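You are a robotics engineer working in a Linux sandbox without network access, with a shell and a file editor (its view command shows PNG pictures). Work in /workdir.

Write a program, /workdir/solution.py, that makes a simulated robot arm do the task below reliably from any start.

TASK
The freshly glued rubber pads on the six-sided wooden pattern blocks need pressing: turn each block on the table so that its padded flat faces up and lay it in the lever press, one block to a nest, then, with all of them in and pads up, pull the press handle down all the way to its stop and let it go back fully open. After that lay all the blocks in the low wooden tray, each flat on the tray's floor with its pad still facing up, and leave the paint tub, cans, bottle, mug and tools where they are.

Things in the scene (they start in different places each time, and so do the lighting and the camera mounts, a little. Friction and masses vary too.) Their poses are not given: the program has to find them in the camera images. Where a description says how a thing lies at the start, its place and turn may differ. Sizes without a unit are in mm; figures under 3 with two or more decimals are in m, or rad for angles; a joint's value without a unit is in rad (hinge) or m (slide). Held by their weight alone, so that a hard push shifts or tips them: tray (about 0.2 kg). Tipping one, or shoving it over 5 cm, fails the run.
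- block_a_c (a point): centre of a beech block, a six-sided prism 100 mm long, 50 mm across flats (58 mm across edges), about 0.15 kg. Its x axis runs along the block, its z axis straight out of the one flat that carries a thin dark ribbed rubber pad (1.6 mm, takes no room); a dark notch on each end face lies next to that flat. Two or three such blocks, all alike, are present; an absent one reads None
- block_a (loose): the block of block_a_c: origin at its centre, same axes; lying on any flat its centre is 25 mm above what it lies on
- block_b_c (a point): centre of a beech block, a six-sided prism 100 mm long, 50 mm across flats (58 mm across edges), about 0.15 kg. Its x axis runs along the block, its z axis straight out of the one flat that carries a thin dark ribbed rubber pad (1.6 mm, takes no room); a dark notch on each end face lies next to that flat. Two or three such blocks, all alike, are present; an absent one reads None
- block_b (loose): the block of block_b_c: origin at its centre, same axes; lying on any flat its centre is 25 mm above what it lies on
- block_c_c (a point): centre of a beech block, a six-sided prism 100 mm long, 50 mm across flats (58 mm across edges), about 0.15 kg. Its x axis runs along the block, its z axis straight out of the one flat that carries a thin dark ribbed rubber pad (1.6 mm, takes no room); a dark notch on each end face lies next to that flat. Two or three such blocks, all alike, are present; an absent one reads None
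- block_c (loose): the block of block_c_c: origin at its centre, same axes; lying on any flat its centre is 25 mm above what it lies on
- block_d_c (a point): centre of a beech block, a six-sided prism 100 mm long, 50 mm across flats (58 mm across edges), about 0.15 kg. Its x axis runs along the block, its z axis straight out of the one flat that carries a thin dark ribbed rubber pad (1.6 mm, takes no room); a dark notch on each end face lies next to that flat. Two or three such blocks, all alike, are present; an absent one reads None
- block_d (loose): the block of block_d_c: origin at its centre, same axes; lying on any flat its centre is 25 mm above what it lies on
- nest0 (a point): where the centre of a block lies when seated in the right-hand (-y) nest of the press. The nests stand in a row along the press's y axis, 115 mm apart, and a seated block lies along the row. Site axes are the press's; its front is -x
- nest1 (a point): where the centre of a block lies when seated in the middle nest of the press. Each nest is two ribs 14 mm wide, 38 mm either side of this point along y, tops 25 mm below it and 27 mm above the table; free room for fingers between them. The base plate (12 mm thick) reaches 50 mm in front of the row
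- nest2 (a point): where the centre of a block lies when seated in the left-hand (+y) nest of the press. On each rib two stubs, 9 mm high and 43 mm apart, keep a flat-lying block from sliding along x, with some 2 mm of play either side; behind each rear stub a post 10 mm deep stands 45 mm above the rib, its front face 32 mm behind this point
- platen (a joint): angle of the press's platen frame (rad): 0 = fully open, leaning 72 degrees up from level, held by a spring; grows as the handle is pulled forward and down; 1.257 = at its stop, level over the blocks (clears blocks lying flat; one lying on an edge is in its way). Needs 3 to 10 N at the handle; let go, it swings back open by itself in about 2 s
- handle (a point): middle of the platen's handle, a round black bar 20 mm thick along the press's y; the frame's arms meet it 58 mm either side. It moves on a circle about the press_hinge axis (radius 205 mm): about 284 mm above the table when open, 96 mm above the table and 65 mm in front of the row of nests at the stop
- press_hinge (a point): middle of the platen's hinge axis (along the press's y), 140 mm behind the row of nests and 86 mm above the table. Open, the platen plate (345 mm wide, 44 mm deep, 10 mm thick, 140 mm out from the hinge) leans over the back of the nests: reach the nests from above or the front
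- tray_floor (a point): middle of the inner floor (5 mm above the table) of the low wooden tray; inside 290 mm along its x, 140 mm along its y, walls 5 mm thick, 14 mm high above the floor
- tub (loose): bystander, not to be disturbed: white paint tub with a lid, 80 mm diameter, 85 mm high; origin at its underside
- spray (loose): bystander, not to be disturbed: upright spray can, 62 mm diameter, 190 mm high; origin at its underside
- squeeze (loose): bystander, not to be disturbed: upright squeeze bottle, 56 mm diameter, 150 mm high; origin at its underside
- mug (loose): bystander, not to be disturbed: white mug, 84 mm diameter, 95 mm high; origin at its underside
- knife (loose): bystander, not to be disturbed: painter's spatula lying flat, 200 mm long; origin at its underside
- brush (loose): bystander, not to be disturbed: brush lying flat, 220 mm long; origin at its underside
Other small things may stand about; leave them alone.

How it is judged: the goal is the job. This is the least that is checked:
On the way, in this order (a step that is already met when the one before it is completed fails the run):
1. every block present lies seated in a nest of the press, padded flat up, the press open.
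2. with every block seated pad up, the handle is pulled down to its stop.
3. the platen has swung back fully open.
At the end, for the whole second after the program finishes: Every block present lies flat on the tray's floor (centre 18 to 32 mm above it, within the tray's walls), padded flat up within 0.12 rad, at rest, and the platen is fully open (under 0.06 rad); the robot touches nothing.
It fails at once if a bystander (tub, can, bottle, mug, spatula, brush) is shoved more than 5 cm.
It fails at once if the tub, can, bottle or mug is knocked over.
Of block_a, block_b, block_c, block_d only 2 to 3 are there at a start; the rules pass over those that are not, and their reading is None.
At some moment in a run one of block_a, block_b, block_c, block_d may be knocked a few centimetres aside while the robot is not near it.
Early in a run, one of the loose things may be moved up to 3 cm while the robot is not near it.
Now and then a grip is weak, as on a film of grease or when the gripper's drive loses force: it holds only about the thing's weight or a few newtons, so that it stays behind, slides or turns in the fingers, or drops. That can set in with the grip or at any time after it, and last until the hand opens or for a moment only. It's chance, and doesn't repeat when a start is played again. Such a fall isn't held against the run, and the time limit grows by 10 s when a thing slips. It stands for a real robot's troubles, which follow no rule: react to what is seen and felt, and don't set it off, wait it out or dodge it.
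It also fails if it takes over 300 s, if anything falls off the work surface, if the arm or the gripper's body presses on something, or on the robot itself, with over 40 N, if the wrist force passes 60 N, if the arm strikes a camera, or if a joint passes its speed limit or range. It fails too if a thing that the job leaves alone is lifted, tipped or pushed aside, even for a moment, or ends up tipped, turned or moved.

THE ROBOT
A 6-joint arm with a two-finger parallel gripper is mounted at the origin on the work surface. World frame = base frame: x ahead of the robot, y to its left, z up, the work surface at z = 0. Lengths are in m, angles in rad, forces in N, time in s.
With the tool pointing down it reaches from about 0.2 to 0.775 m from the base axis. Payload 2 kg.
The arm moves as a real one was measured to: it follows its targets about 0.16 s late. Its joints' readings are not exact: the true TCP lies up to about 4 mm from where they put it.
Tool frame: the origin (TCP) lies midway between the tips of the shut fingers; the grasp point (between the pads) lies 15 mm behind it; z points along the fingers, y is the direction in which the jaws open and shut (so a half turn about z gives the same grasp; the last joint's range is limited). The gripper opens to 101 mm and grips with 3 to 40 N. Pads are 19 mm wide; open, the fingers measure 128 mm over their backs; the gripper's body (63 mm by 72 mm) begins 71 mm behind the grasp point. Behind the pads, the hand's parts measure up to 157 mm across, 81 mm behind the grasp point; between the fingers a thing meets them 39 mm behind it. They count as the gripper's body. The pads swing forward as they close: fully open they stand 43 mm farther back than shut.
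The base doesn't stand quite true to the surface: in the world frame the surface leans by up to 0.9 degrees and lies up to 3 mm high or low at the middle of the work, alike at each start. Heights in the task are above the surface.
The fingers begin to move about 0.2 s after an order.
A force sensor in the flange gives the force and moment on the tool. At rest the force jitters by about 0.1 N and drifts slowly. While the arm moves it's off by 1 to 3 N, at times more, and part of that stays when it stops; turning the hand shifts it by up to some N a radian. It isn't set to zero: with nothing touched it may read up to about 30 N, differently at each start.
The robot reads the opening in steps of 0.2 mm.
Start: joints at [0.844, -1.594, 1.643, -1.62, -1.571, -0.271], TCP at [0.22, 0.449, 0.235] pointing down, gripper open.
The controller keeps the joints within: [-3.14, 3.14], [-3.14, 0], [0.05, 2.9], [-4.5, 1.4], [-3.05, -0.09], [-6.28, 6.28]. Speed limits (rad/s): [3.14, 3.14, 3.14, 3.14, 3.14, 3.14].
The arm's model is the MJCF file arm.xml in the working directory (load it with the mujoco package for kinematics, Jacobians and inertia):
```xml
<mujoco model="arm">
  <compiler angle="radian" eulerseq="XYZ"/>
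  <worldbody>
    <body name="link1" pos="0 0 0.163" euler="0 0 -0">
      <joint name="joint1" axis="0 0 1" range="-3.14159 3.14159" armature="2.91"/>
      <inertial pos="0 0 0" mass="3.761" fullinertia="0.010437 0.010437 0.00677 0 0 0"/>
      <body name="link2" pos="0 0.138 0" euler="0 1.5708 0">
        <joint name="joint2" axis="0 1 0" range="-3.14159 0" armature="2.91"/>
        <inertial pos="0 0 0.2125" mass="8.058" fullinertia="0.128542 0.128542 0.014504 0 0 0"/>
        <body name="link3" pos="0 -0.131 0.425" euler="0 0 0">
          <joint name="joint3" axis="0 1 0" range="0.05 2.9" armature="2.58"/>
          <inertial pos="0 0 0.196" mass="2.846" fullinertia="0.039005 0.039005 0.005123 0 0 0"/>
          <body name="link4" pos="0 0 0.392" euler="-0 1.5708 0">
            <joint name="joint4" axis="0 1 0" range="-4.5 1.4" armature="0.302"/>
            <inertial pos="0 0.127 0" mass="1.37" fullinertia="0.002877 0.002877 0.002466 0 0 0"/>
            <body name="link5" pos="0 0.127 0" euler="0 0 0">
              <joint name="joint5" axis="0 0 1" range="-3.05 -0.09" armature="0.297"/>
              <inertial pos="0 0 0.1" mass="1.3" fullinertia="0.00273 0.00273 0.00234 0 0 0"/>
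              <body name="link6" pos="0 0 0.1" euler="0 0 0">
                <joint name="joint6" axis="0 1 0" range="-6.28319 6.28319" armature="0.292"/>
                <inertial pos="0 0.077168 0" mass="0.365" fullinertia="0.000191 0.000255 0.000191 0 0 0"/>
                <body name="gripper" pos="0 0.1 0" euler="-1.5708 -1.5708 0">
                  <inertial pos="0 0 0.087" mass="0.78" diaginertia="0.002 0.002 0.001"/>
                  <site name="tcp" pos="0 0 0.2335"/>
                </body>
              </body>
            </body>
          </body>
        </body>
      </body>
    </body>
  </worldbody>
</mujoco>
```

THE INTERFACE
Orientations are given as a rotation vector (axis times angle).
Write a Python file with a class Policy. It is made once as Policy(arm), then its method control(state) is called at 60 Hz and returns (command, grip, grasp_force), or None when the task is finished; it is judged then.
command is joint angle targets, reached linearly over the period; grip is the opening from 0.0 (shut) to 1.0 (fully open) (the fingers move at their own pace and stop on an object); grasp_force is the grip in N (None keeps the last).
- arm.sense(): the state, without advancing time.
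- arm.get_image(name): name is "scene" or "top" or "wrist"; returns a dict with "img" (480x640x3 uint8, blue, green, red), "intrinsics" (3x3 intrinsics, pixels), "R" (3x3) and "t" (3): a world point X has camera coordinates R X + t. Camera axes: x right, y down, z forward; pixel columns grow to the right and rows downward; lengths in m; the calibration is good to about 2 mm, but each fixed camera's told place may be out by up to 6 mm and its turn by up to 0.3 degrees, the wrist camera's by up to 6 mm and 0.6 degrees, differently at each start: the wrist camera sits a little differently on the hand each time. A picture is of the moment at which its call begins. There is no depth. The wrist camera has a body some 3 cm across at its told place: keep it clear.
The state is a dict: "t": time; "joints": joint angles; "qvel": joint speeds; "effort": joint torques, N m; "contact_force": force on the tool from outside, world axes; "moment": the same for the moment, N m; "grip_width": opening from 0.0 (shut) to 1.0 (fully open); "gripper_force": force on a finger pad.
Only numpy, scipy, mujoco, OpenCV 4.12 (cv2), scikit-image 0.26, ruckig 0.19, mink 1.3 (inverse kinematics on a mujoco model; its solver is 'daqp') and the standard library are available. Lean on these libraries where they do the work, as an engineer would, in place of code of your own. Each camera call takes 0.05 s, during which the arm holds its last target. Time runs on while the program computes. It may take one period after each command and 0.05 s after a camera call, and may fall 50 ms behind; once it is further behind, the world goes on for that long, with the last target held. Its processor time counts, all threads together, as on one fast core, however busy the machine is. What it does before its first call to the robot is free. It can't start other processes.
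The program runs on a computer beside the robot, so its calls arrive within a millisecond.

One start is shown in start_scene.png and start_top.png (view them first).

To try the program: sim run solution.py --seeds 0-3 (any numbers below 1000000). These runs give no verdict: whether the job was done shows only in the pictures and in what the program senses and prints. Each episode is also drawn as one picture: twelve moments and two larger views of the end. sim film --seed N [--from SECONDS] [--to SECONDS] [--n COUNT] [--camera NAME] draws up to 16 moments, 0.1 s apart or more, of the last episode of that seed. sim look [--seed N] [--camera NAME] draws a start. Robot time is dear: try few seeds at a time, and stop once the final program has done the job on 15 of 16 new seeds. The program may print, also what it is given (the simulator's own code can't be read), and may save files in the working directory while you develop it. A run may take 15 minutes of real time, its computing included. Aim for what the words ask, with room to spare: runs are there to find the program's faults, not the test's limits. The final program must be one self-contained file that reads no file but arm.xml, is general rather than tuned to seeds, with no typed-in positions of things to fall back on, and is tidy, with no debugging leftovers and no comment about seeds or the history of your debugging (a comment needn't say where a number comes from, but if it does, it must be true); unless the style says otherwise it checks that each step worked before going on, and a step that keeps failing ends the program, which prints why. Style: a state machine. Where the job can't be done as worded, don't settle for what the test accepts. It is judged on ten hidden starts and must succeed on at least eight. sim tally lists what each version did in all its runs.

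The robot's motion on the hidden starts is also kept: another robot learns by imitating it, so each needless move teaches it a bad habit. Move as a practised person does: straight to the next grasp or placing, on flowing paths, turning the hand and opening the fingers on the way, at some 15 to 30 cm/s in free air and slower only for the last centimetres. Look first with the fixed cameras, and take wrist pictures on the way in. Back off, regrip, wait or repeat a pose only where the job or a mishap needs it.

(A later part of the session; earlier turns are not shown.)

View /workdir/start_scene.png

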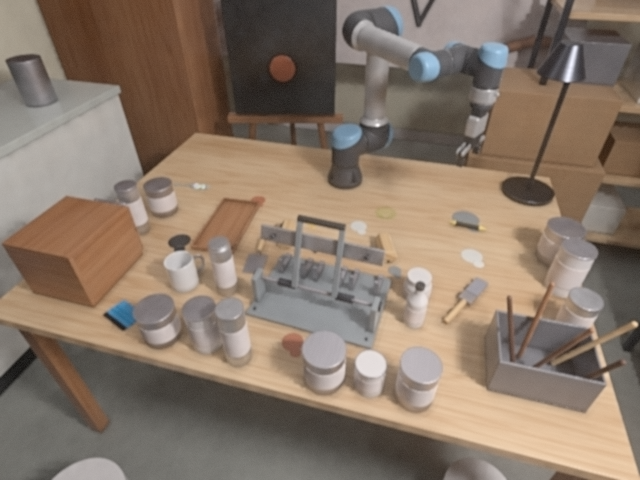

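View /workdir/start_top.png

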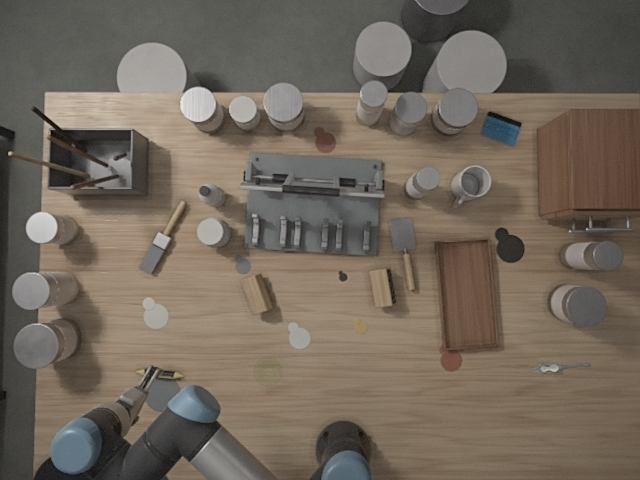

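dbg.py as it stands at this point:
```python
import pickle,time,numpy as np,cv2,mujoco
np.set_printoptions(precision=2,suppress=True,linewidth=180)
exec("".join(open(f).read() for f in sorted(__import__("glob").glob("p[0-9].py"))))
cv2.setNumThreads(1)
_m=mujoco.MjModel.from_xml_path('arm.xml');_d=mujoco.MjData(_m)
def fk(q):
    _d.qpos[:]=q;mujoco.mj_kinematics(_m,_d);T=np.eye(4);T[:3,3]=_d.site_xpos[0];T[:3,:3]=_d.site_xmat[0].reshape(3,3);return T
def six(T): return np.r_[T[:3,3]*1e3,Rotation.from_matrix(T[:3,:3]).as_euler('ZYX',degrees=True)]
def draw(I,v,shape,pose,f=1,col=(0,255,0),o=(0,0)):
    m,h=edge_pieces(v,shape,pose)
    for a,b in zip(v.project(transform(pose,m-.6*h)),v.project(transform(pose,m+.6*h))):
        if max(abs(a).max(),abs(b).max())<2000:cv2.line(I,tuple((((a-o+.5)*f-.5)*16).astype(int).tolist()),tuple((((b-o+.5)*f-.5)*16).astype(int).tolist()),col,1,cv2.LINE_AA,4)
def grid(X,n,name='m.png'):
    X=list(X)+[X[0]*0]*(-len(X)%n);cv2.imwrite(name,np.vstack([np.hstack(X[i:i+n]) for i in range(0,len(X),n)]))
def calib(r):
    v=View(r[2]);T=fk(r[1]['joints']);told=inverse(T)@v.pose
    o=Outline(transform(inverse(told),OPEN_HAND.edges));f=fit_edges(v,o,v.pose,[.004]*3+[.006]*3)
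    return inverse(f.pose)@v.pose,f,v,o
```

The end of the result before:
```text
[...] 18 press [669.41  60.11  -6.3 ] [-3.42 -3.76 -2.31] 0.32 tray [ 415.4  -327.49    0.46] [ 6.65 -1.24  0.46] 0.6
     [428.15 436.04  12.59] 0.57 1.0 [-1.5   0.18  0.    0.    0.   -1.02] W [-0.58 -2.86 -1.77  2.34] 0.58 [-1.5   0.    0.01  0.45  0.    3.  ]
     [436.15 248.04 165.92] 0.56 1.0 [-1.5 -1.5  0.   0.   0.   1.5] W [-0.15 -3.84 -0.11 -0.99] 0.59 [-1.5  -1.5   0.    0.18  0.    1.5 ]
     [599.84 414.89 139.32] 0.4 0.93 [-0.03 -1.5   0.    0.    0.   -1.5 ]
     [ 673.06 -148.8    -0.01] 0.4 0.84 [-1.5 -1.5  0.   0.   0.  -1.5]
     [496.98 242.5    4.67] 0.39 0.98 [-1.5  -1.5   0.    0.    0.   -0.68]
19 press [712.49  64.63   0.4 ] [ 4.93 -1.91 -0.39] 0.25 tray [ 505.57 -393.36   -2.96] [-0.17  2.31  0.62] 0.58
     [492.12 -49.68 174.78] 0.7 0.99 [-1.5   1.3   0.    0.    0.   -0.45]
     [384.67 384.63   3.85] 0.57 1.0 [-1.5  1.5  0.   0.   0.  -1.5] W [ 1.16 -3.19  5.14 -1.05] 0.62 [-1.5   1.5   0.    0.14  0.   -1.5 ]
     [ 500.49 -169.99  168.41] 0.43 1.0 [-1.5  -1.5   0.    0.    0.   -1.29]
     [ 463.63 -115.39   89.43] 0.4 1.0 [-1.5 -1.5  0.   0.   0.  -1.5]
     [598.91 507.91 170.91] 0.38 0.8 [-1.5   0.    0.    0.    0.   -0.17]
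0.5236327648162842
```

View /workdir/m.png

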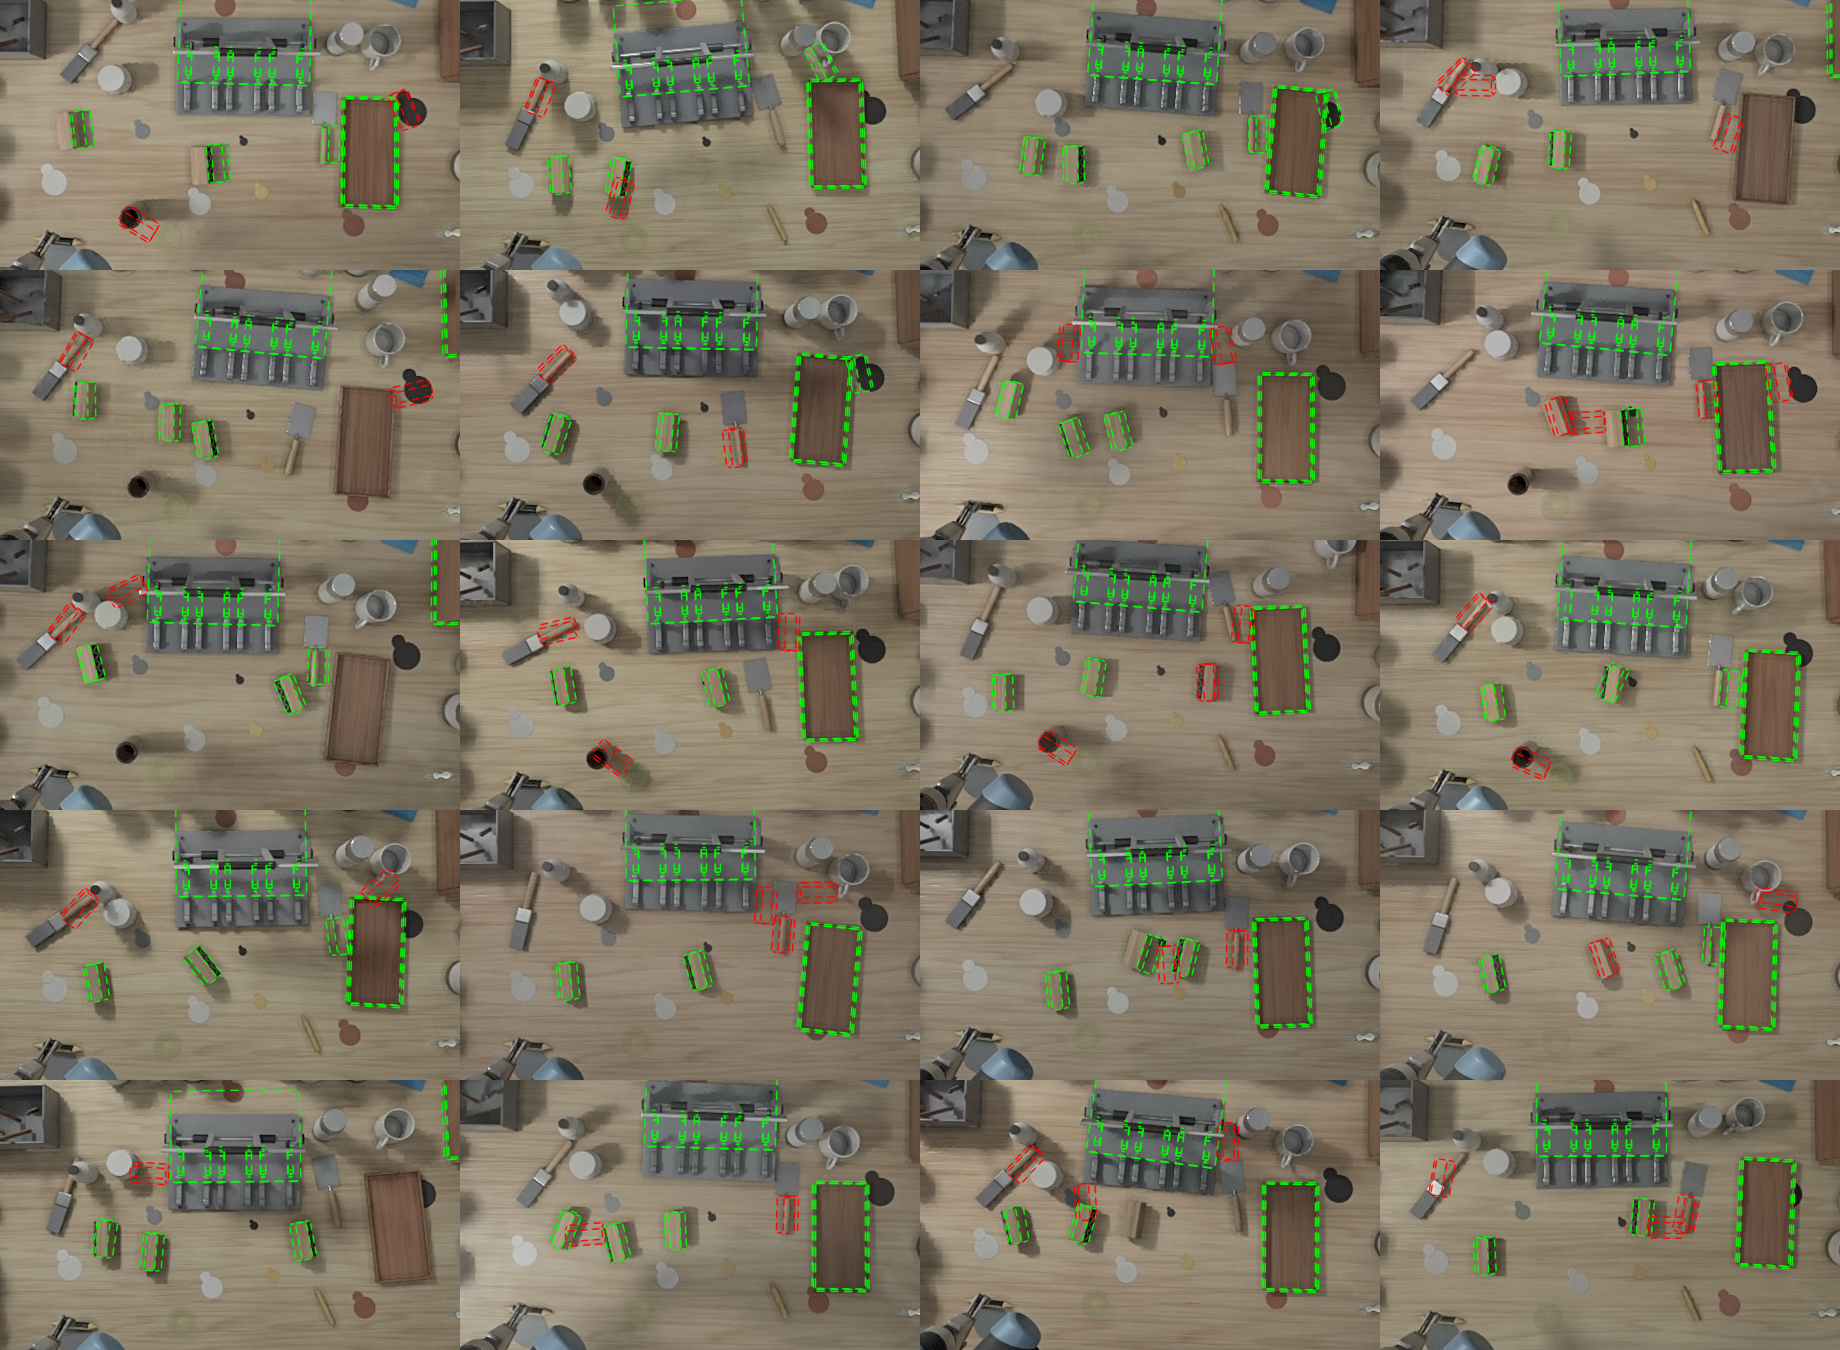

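```bash
cd /workdir; cat > t3.py <<'E'
from dbg import *
X=[]
for s in (0,3,5,7,13,14,15,18,6):
    R=pickle.load(open(f'd/start{s}.pkl','rb'));v=View(R[0][2]);p=Plan(v,.025,(.28,-.32),(.62,.56));o=p.over_table()
    u=np.clip(o*200+128,0,255).astype('u1');o=o-(cv2.medianBlur(u,61)-128.)/200
    a=np.clip(o[...,0]*150+160,0,255);b=np.clip(o[...,1]*600+80,0,255);c=np.clip((o[...,1]+o[...,2])*400+80,0,255)
    X.append(cv2.resize(np.hstack([i[::-1,::-1] for i in (a,b,c)]).astype('u1'),None,fx=1.6,fy=1.6))
grid(X,1)
E
python3 t3.py
```

View /workdir/m.png

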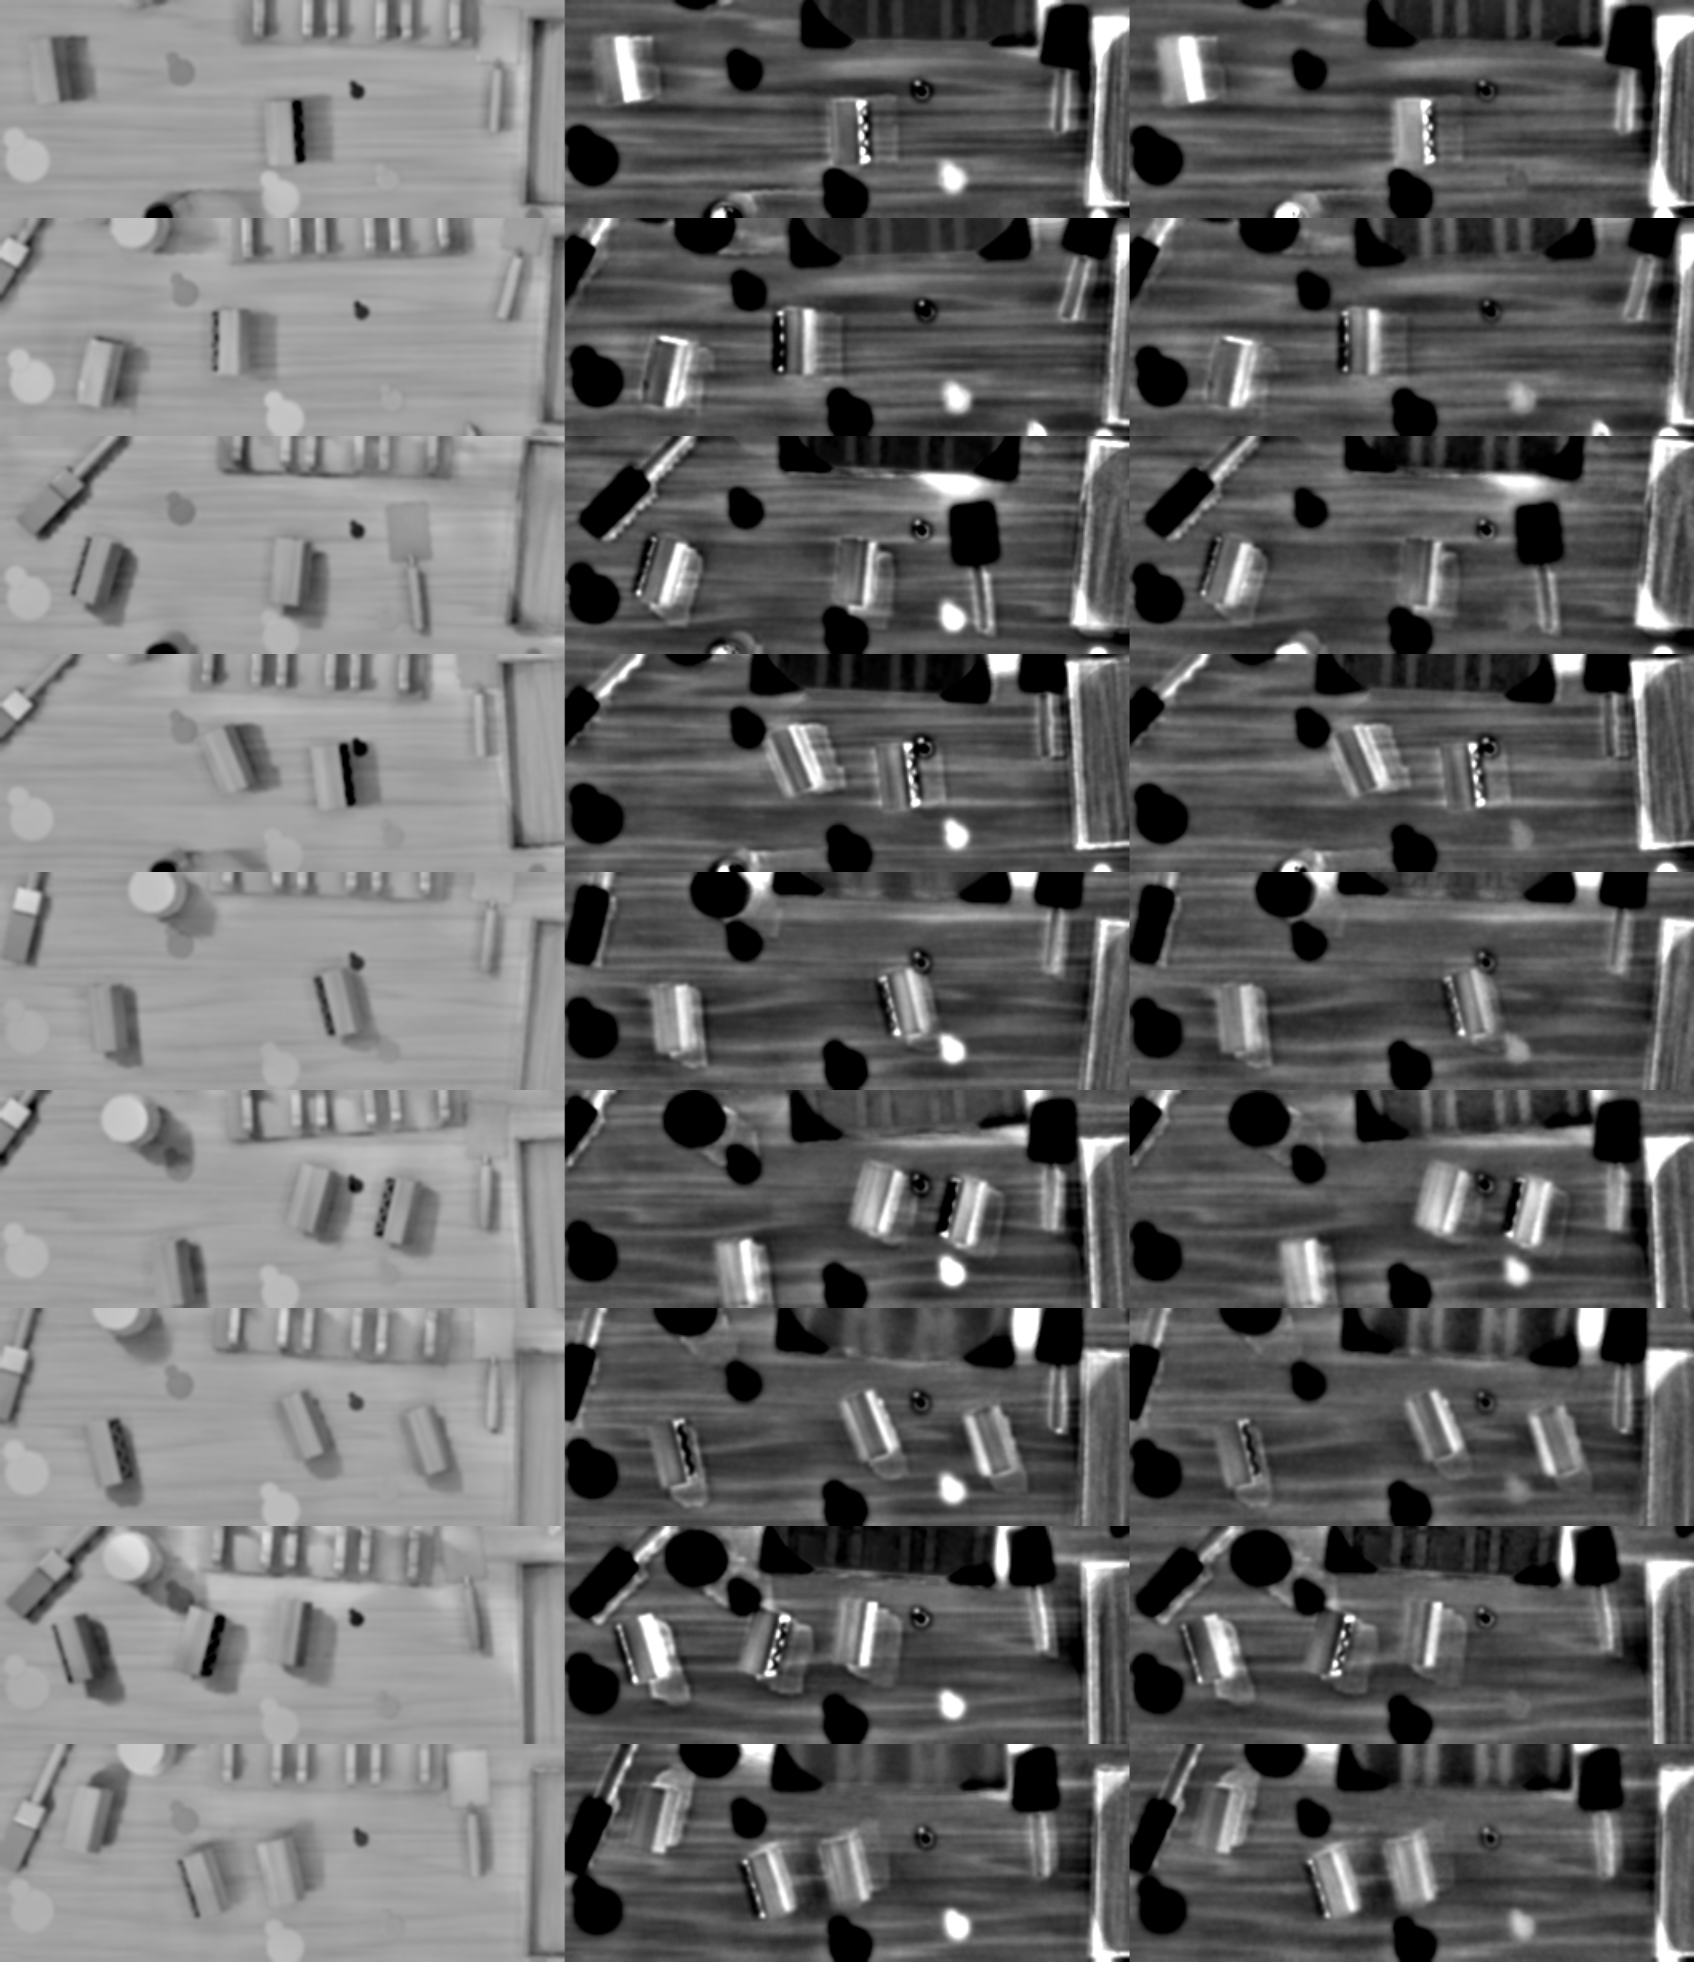

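```bash
cd /workdir; cat > t4.py <<'E'
from dbg import *
def feats(view,pose):
    eye=(inverse(pose)@view.pose)[:3,3];xs=np.arange(-64,65,2.)*MM
    flat=[(x,y,APOTHEM) for x in xs for y in (-.008,-.004,0,.004,.008)]
    pts=[transform(pose@t,flat) for t in TURNS if t[:3,2]@eye>.3*np.linalg.norm(eye)]
    c=view.sample(view.project(np.array(pts)))[0].reshape(len(pts),len(xs),5,3).mean(2)
    ins=c[:,abs(xs)<.043];m=ins.mean(1);w=np.array([.15,1,.5])
    con=np.array([m@w-c[:,s*xs>.055].mean(1)@w for s in(1,-1)])
    return m[:,0]-m[:,0].max(),np.clip(con,-.1,.1).mean(0)*100,ins[...,0].std(1)*100,np.abs(ins[:,2:,0]-ins[:,:-2,0]).mean(1)*100
np.set_printoptions(precision=1)
for s in (0,2,3,5,7,8,11,13,14,15,18):
    R=pickle.load(open(f'd/start{s}.pkl','rb'));v=View(R[0][2]);print(s)
    G=block_guesses(Plan(v,.025,(.2,-.3),(.62,.55)),40)
    F=sorted([fit_edges(v,BLOCK,g,[.004,.004,.001,.001,.001,.05]) for g in G if wooden_share(v,g)>.7],key=lambda f:-f.score);K=[]
    for f in F:
        if all(distance(f.pose,k.pose)>.006 for k in K):K.append(f)
    for f in K[:8]:print('  ',six(f.pose)[[0,1,3]].round(),round(f.score,2),*feats(v,f.pose))
E
python3 t4.py
```

```text
0
   [419.  72.   2.] 0.6 [-0.2  0.  -1.1] [ 1.5  2.6 10. ] [ 4.1  4.8 20.5] [ 3.1  2.7 22.6]
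   [410. 116.   2.] 0.58 [-0.  -1.3  0. ] [10. 10. 10.] [ 0.8 15.1  1.5] [ 0.3 19.   0.5]
   [511. 445.   8.] 0.55 [-0.2  0. ] [10.   1.9] [4.2 4.2] [1.4 1.8]
   [509. 481.   7.] 0.53 [ 0.  -0.5] [10. 10.] [0.9 3.6] [0.4 1.1]
   [ 468. -237.   -2.] 0.52 [-0.  -0.2  0. ] [3.4 1.  9.3] [4.8 2.1 4.3] [2.2 1.4 1.6]
   [255. 289.  59.] 0.39 [ 0.  -0.2] [10.   4.2] [69.1 88.7] [ 9.3 18.5]
   [440.  93.  95.] 0.35 [-0.   0.  -0.1] [ 4.9 10.   0.7] [40.6 30.8 46.3] [13.6 10.2 16.5]
   [393.  91. 101.] 0.35 [-0.  0. -0.] [2.9 3.4 6.2] [42.3 45.6 43.4] [13.7 15.2 14.7]
2
   [433. 360. 174.] 0.6 [ 0.  -0.1 -0.4] [10. 10. 10.] [1.2 5.2 1.6] [0.4 1.5 0.8]
   [460. -91.  11.] 0.56 [-0.1 -0.4  0. ] [10. 10. 10.] [1.  1.8 3. ] [0.4 1.3 0.7]
   [ 505. -268.   -1.] 0.52 [-0.  0.] [ 8.3 10. ] [4.5 2.3] [2.5 1.5]
   [412. 245.   3.] 0.5 [-0.  -1.3  0. ] [ 7.9  4.  10. ] [ 0.6 16.1  1.7] [ 0.3 19.4  0.6]
   [430. 322. 174.] 0.48 [-0.2 -0.2  0. ] [10.  10.   7.1] [5.  1.8 4.6] [2.9 1.6 3.1]
   [403. 203.   1.] 0.45 [-0.2  0.  -1.1] [-10.   -8.8  -0.2] [ 5.   3.1 34.7] [ 2.3  1.9 27. ]
   [429. 278.  96.] 0.38 [ 0. -0. -0.] [  0. -10.   0.] [15.7 18.9 14.3] [3.1 3.6 3.4]
   [428. 285.  95.] 0.38 [ 0. -0. -0.] [-10. -10.   0.] [19.  21.3 17.4] [3.5 4.  3.5]
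3
   [379. 404. 168.] 0.69 [ 0.  -0.4] [ 0.1 10. ] [1. 4.] [0.5 1.2]
   [425. 201.  -0.] 0.66 [ 0.  -0.4 -0.7] [ 3.9 10.  -2.6] [ 1.2  2.5 14.6] [ 0.4  0.8 14.6]
   [373. 366. 167.] 0.49 [-0.2 -0.   0. ] [10.  10.   1.3] [5.7 4.2 5. ] [3.  2.  2.8]
   [420. 158.  -0.] 0.42 [-0.2  0.  -0.1] [ 0.   1.2 10. ] [5.1 4.1 2.8] [3.5 3.  0.8]
   [ 479. -266.  163.] 0.4 [ 0.  -0.3 -0.2] [-8.1 -0.5 -0.2] [ 2.8 11.6 17.4] [1.6 3.5 4.3]
   [ 507. -264.   -1.] 0.38 [ 0.  -0.1 -0.1] [4.1 0.1 9.8] [ 6.1  4.4 15.9] [1.6 2.4 2.7]
   [ 304. -232.   95.] 0.38 [ 0.  -0.  -0.1] [-10.   -4.4  -1.1] [4.9 3.6 7.3] [1.4 0.9 2.3]
   [391. 158.   0.] 0.3 [-0.1  0.  -0.1] [7.  9.7 2.1] [14.   8.4 11.3] [3.9 3.6 1.9]
5
   [407. 410. 161.] 0.63 [ 0.  -0.6 -0.5] [ 3.7 -0.1 10. ] [ 0.8 10.4  1.5] [ 0.4 11.4  0.9]
   [406. 106. 174.] 0.56 [-0.1  0.  -0.6] [ 2.1  4.3 10. ] [1.2 0.9 1.4] [0.5 0.5 1. ]
   [390.  76. 175.] 0.47 [-0.5  0.  -0.2] [2.1 5.4 1.8] [ 4.2 14.6  4.3] [1.9 3.5 2.9]
   [595. 409. 137.] 0.45 [ 0.  -0.6] [ 8.4 10. ] [2.2 5.9] [1.2 2.6]
   [396. 382. 162.] 0.39 [-0.5  0.  -0.4] [10.   3.2  1.5] [3.4 2.5 5.1] [2.  1.3 3.1]
   [373. -89.   1.] 0.37 [-0.1  0.  -0. ] [10.   9.2 10. ] [3.8 4.  3.4] [1.9 2.1 2.3]
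   [ 563. -196.   90.] 0.35 [-0.1  0.  -0.2] [ 0.   0.  -1.6] [3.9 3.2 3.4] [1.2 1.6 1.1]
   [371. -61. 176.] 0.34 [-0.1  0.  -0.1] [10. 10. 10.] [3.7 2.3 7.1] [2.1 2.3 1.6]
7
   [431.  -2.   7.] 0.64 [-0.2  0.  -1. ] [ 4.   8.3 10. ] [22.5  3.8 13.8] [ 4.8  2.6 17.2]
   [426.  40.   7.] 0.56 [-0.1 -1.5  0. ] [ 8.8 10.   8.1] [ 0.9 13.8  0.7] [ 0.4 17.1  0.4]
   [407.  17.  95.] 0.39 [-0.1 -0.   0. ] [-0.5 -5.6  6.9] [45.7 44.4 38.5] [14.9 15.4 12.6]
   [439. 123.  96.] 0.37 [-0.1  0.  -0. ] [ 0.7 -4.4  4.1] [22.9 20.6 18.2] [4.  3.3 3. ]
   [454. 197.  18.] 0.36 [-0.1 -0.6  0. ] [ 7.9 10.   7. ] [4.4 4.5 1.8] [0.9 1.4 0.6]
   [ 548. -223.    1.] 0.36 [-0.3 -0.1  0. ] [6.5 4.7 0. ] [ 5.8  3.6 13.2] [2.2 1.1 4.1]
   [ 510. -206.    7.] 0.36 [-0.4 -0.6  0. ] [1.7 0.  1.3] [ 3.4 10.1  1. ] [2.7 3.1 0.6]
   [455. 165.  19.] 0.35 [-0.2 -0.   0. ] [10.   9.8  5.6] [ 4.6  3.5 10. ] [2.4 3.1 3. ]
8
   [ 439. -139.   23.] 0.66 [ 0.  -0.4 -0.7] [ 10.  10. -10.] [ 1.  3. 11.] [ 0.4  1.9 14.5]
   [509. 410.  16.] 0.56 [ 0.  -1.3] [ 10. -10.] [ 0.5 15.3] [ 0.3 19.2]
   [514. 371.  17.] 0.53 [-0.4  0.  -0.8] [-6.5  2.2 10. ] [10.7  3.8 36.6] [ 8.5  2.  31.5]
   [ 454. -183.   21.] 0.48 [-0.2  0.  -0.2] [ 7.8  8.1 10. ] [ 3.8 18.2  2.7] [3.1 7.2 1.7]
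   [ 513. -228.  175.] 0.41 [-0.2  0.  -0.1] [ 8.   7.2 -3.5] [4.3 7.  2.3] [2.2 1.6 2.2]
   [ 510. -217.   -0.] 0.4 [-0.3  0.  -0. ] [10.   5.5  8.7] [2.8 2.7 4.3] [2.2 2.1 1.7]
   [ 586. -119.   91.] 0.36 [ 0. -0. -0.] [10.  10.   3.6] [20.6 20.7 16.9] [6.7 6.7 5.5]
   [ 442. -208.   90.] 0.35 [ 0.  -0.  -0.1] [-10. -10. -10.] [14.5 15.5 11.3] [3.6 8.2 3.4]
11
   [461.  56. 171.] 0.63 [ 0.  -0.8 -0.5] [10.  -0.3 10. ] [ 1.  11.7  4. ] [ 0.4 13.5  1.4]
   [412. 389.  10.] 0.56 [ 0.  -0.4] [10. 10.] [1.5 2.4] [0.4 0.9]
   [ 445. -271.   -2.] 0.42 [ 0.  -0.1 -0.3] [ 1.5 -3.3 10. ] [2.2 2.  3.4] [2.  1.9 1.9]
   [412. 356.   5.] 0.4 [-0.2  0. ] [10.  -0.2] [4.2 6.2] [1.5 2.6]
   [245. 283.  67.] 0.39 [ 0.  -0.4] [10. 10.] [58.4 76.4] [ 9.1 16.6]
   [450.  15. 173.] 0.39 [-0.1  0.  -0. ] [-1.2 10.  -5.1] [18.4  2.5 25.8] [5.7 1.4 8. ]
   [ 559. -161.   85.] 0.38 [-0.   0.  -0.1] [10. 10. 10.] [20.5 21.6 16.6] [7.6 7.7 3.2]
   [265. 268.  59.] 0.36 [-0.6  0. ] [10.   4.1] [63.6  8.3] [12.2  3. ]
13
   [415.  33.  13.] 0.66 [ 0.  -0.3 -0.7] [ 7.5 10.  -3.8] [0.4 1.4 6.8] [0.3 0.9 7.1]
   [389. 394.   5.] 0.48 [ 0.  -0.3] [ 8.8 10. ] [0.4 2. ] [0.4 1. ]
   [419.  19.  13.] 0.41 [-0.2 -0.4  0. ] [10.   7.6  0.5] [1.2 3.6 1.3] [0.6 2.2 0.5]
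   [ 511. -205.  174.] 0.35 [-0.2 -0.1  0. ] [10.   8.8  5.4] [2.8 4.9 2.9] [1.6 2.2 2.1]
   [ 495. -242.  156.] 0.33 [ 0.  -0.2 -0.3] [0.2 4.  0. ] [ 4.5 15.  21.9] [1.6 2.5 4. ]
   [443.  26. 161.] 0.33 [ 0.  -0.  -0.1] [10.   3.3  2. ] [13.3 25.  13.9] [3.5 8.2 5.9]
   [389. 365. 168.] 0.33 [-0.2  0.  -0.1] [10.  10.  -0.4] [ 8.6 14.9 22.8] [1.6 2.3 4.2]
   [ 522. -240.   17.] 0.3 [ 0.  -0.2 -0.1] [0.  0.  6.8] [ 4.5 20.5 11.9] [1.7 4.  3.3]
14
   [432. -60. 168.] 0.67 [ 0.  -0.7 -0.4] [ 10. -10.  10.] [ 2.2 14.   4.1] [ 0.5 17.6  1.6]
   [333. 291.   7.] 0.46 [-0.  -0.4  0. ] [10. 10. 10.] [0.9 1.7 1. ] [0.5 1.2 0.6]
   [436.  33. 163.] 0.46 [-0.2 -0.3  0. ] [ 1.3 10.  -1.2] [ 4.5  1.7 28.8] [2.6 1.5 7.3]
   [447.  70. 163.] 0.44 [-0.1  0.  -0.6] [10. 10. 10.] [2.9 1.  2.1] [0.5 0.5 2.1]
   [ 457. -201.    0.] 0.39 [-0.2  0.  -0.1] [10.   7.7 10. ] [4.2 4.3 2.6] [1.9 2.4 2.4]
   [481.  23.  -2.] 0.39 [-0.   0.  -0.1] [-5.  -8.9  9.3] [22.4 38.8 23.2] [ 4.2 11.1  3.8]
   [580. 528. 149.] 0.38 [ 0.  -0.5] [ 0.  -3.9] [22.2 16.1] [8.7 4.7]
   [411. -14.   5.] 0.38 [ 0.  -0.4 -0. ] [ -2.9 -10.    6.9] [ 3.1 26.8  9.6] [ 2.6 12.9  2.5]
15
   [ 411. -103.   18.] 0.58 [ 0.  -0.3 -0.2] [ 5.7  9.2 10. ] [0.5 1.3 1.7] [0.4 1.  0.7]
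   [394. 390.  13.] 0.53 [ 0.  -0.7] [  3.1 -10. ] [1.8 4.9] [0.5 4.7]
   [ 479. -224.   -1.] 0.52 [-0.1 -0.3  0. ] [ 9.8  4.2 10. ] [3.7 6.  8.1] [2.3 1.6 1.4]
   [440.  77.  23.] 0.35 [-0.1 -0.3  0. ] [9.5 9.9 6.6] [1.8 8.  0.8] [0.7 4.5 0.5]
   [360. 364. 169.] 0.31 [-0.4  0.  -0.1] [-5.2  6.3 -1.3] [14.  18.8 18. ] [5.8 6.4 3.6]
   [ 324. -110.   90.] 0.29 [-0.  -0.1  0. ] [-5.3 -4.6  0.7] [ 1.5 13.4  0.6] [0.5 1.9 0.4]
   [609. 533. 155.] 0.27 [ 0.  -0.1] [6.5 8.1] [13.7 10.2] [2.7 1.8]
   [ 427. -189.   90.] 0.26 [-0.1 -0.1  0. ] [ -8.8  -2.8 -10. ] [11.  13.7  2.3] [3.3 6.3 0.9]
18
   [437. 248. 164.] 0.57 [-0.1  0.  -1.3] [-0.1  9.  -3.2] [ 1.7  3.2 19.2] [ 0.5  0.7 25.3]
   [428. 436.  13.] 0.57 [ 0.  -0.6] [ 1.9 10. ] [1.  2.8] [0.5 1.6]
   [455. 243. 171.] 0.49 [-0.  0. -1.] [-0.3 -1.3 -9.5] [10.  18.9 49. ] [ 2.4  5.  30.2]
   [454. 106. 170.] 0.49 [-0.1  0.  -0.6] [ 5.8  8.7 10. ] [0.9 0.9 2.9] [0.5 0.6 1.6]
   [413. 209. 167.] 0.46 [-0.2 -0.9  0. ] [-5.  -6.5 -0.5] [ 5.  39.5  3.1] [ 2.3 35.2  1.9]
   [451.  90. 170.] 0.46 [-0.3  0.  -0.3] [10.   7.7  1.4] [4.4 2.1 3.6] [1.3 1.  2.4]
   [497. 243.   5.] 0.39 [ 0.  -0.2 -0.1] [  8.7  10.  -10. ] [14.1 61.7 28.6] [ 4.2 16.3  6.5]
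   [541. 106.  30.] 0.38 [-0.1 -0.2  0. ] [0. 0. 0.] [28.4 29.6 25.6] [6.7 7.6 8.4]
```

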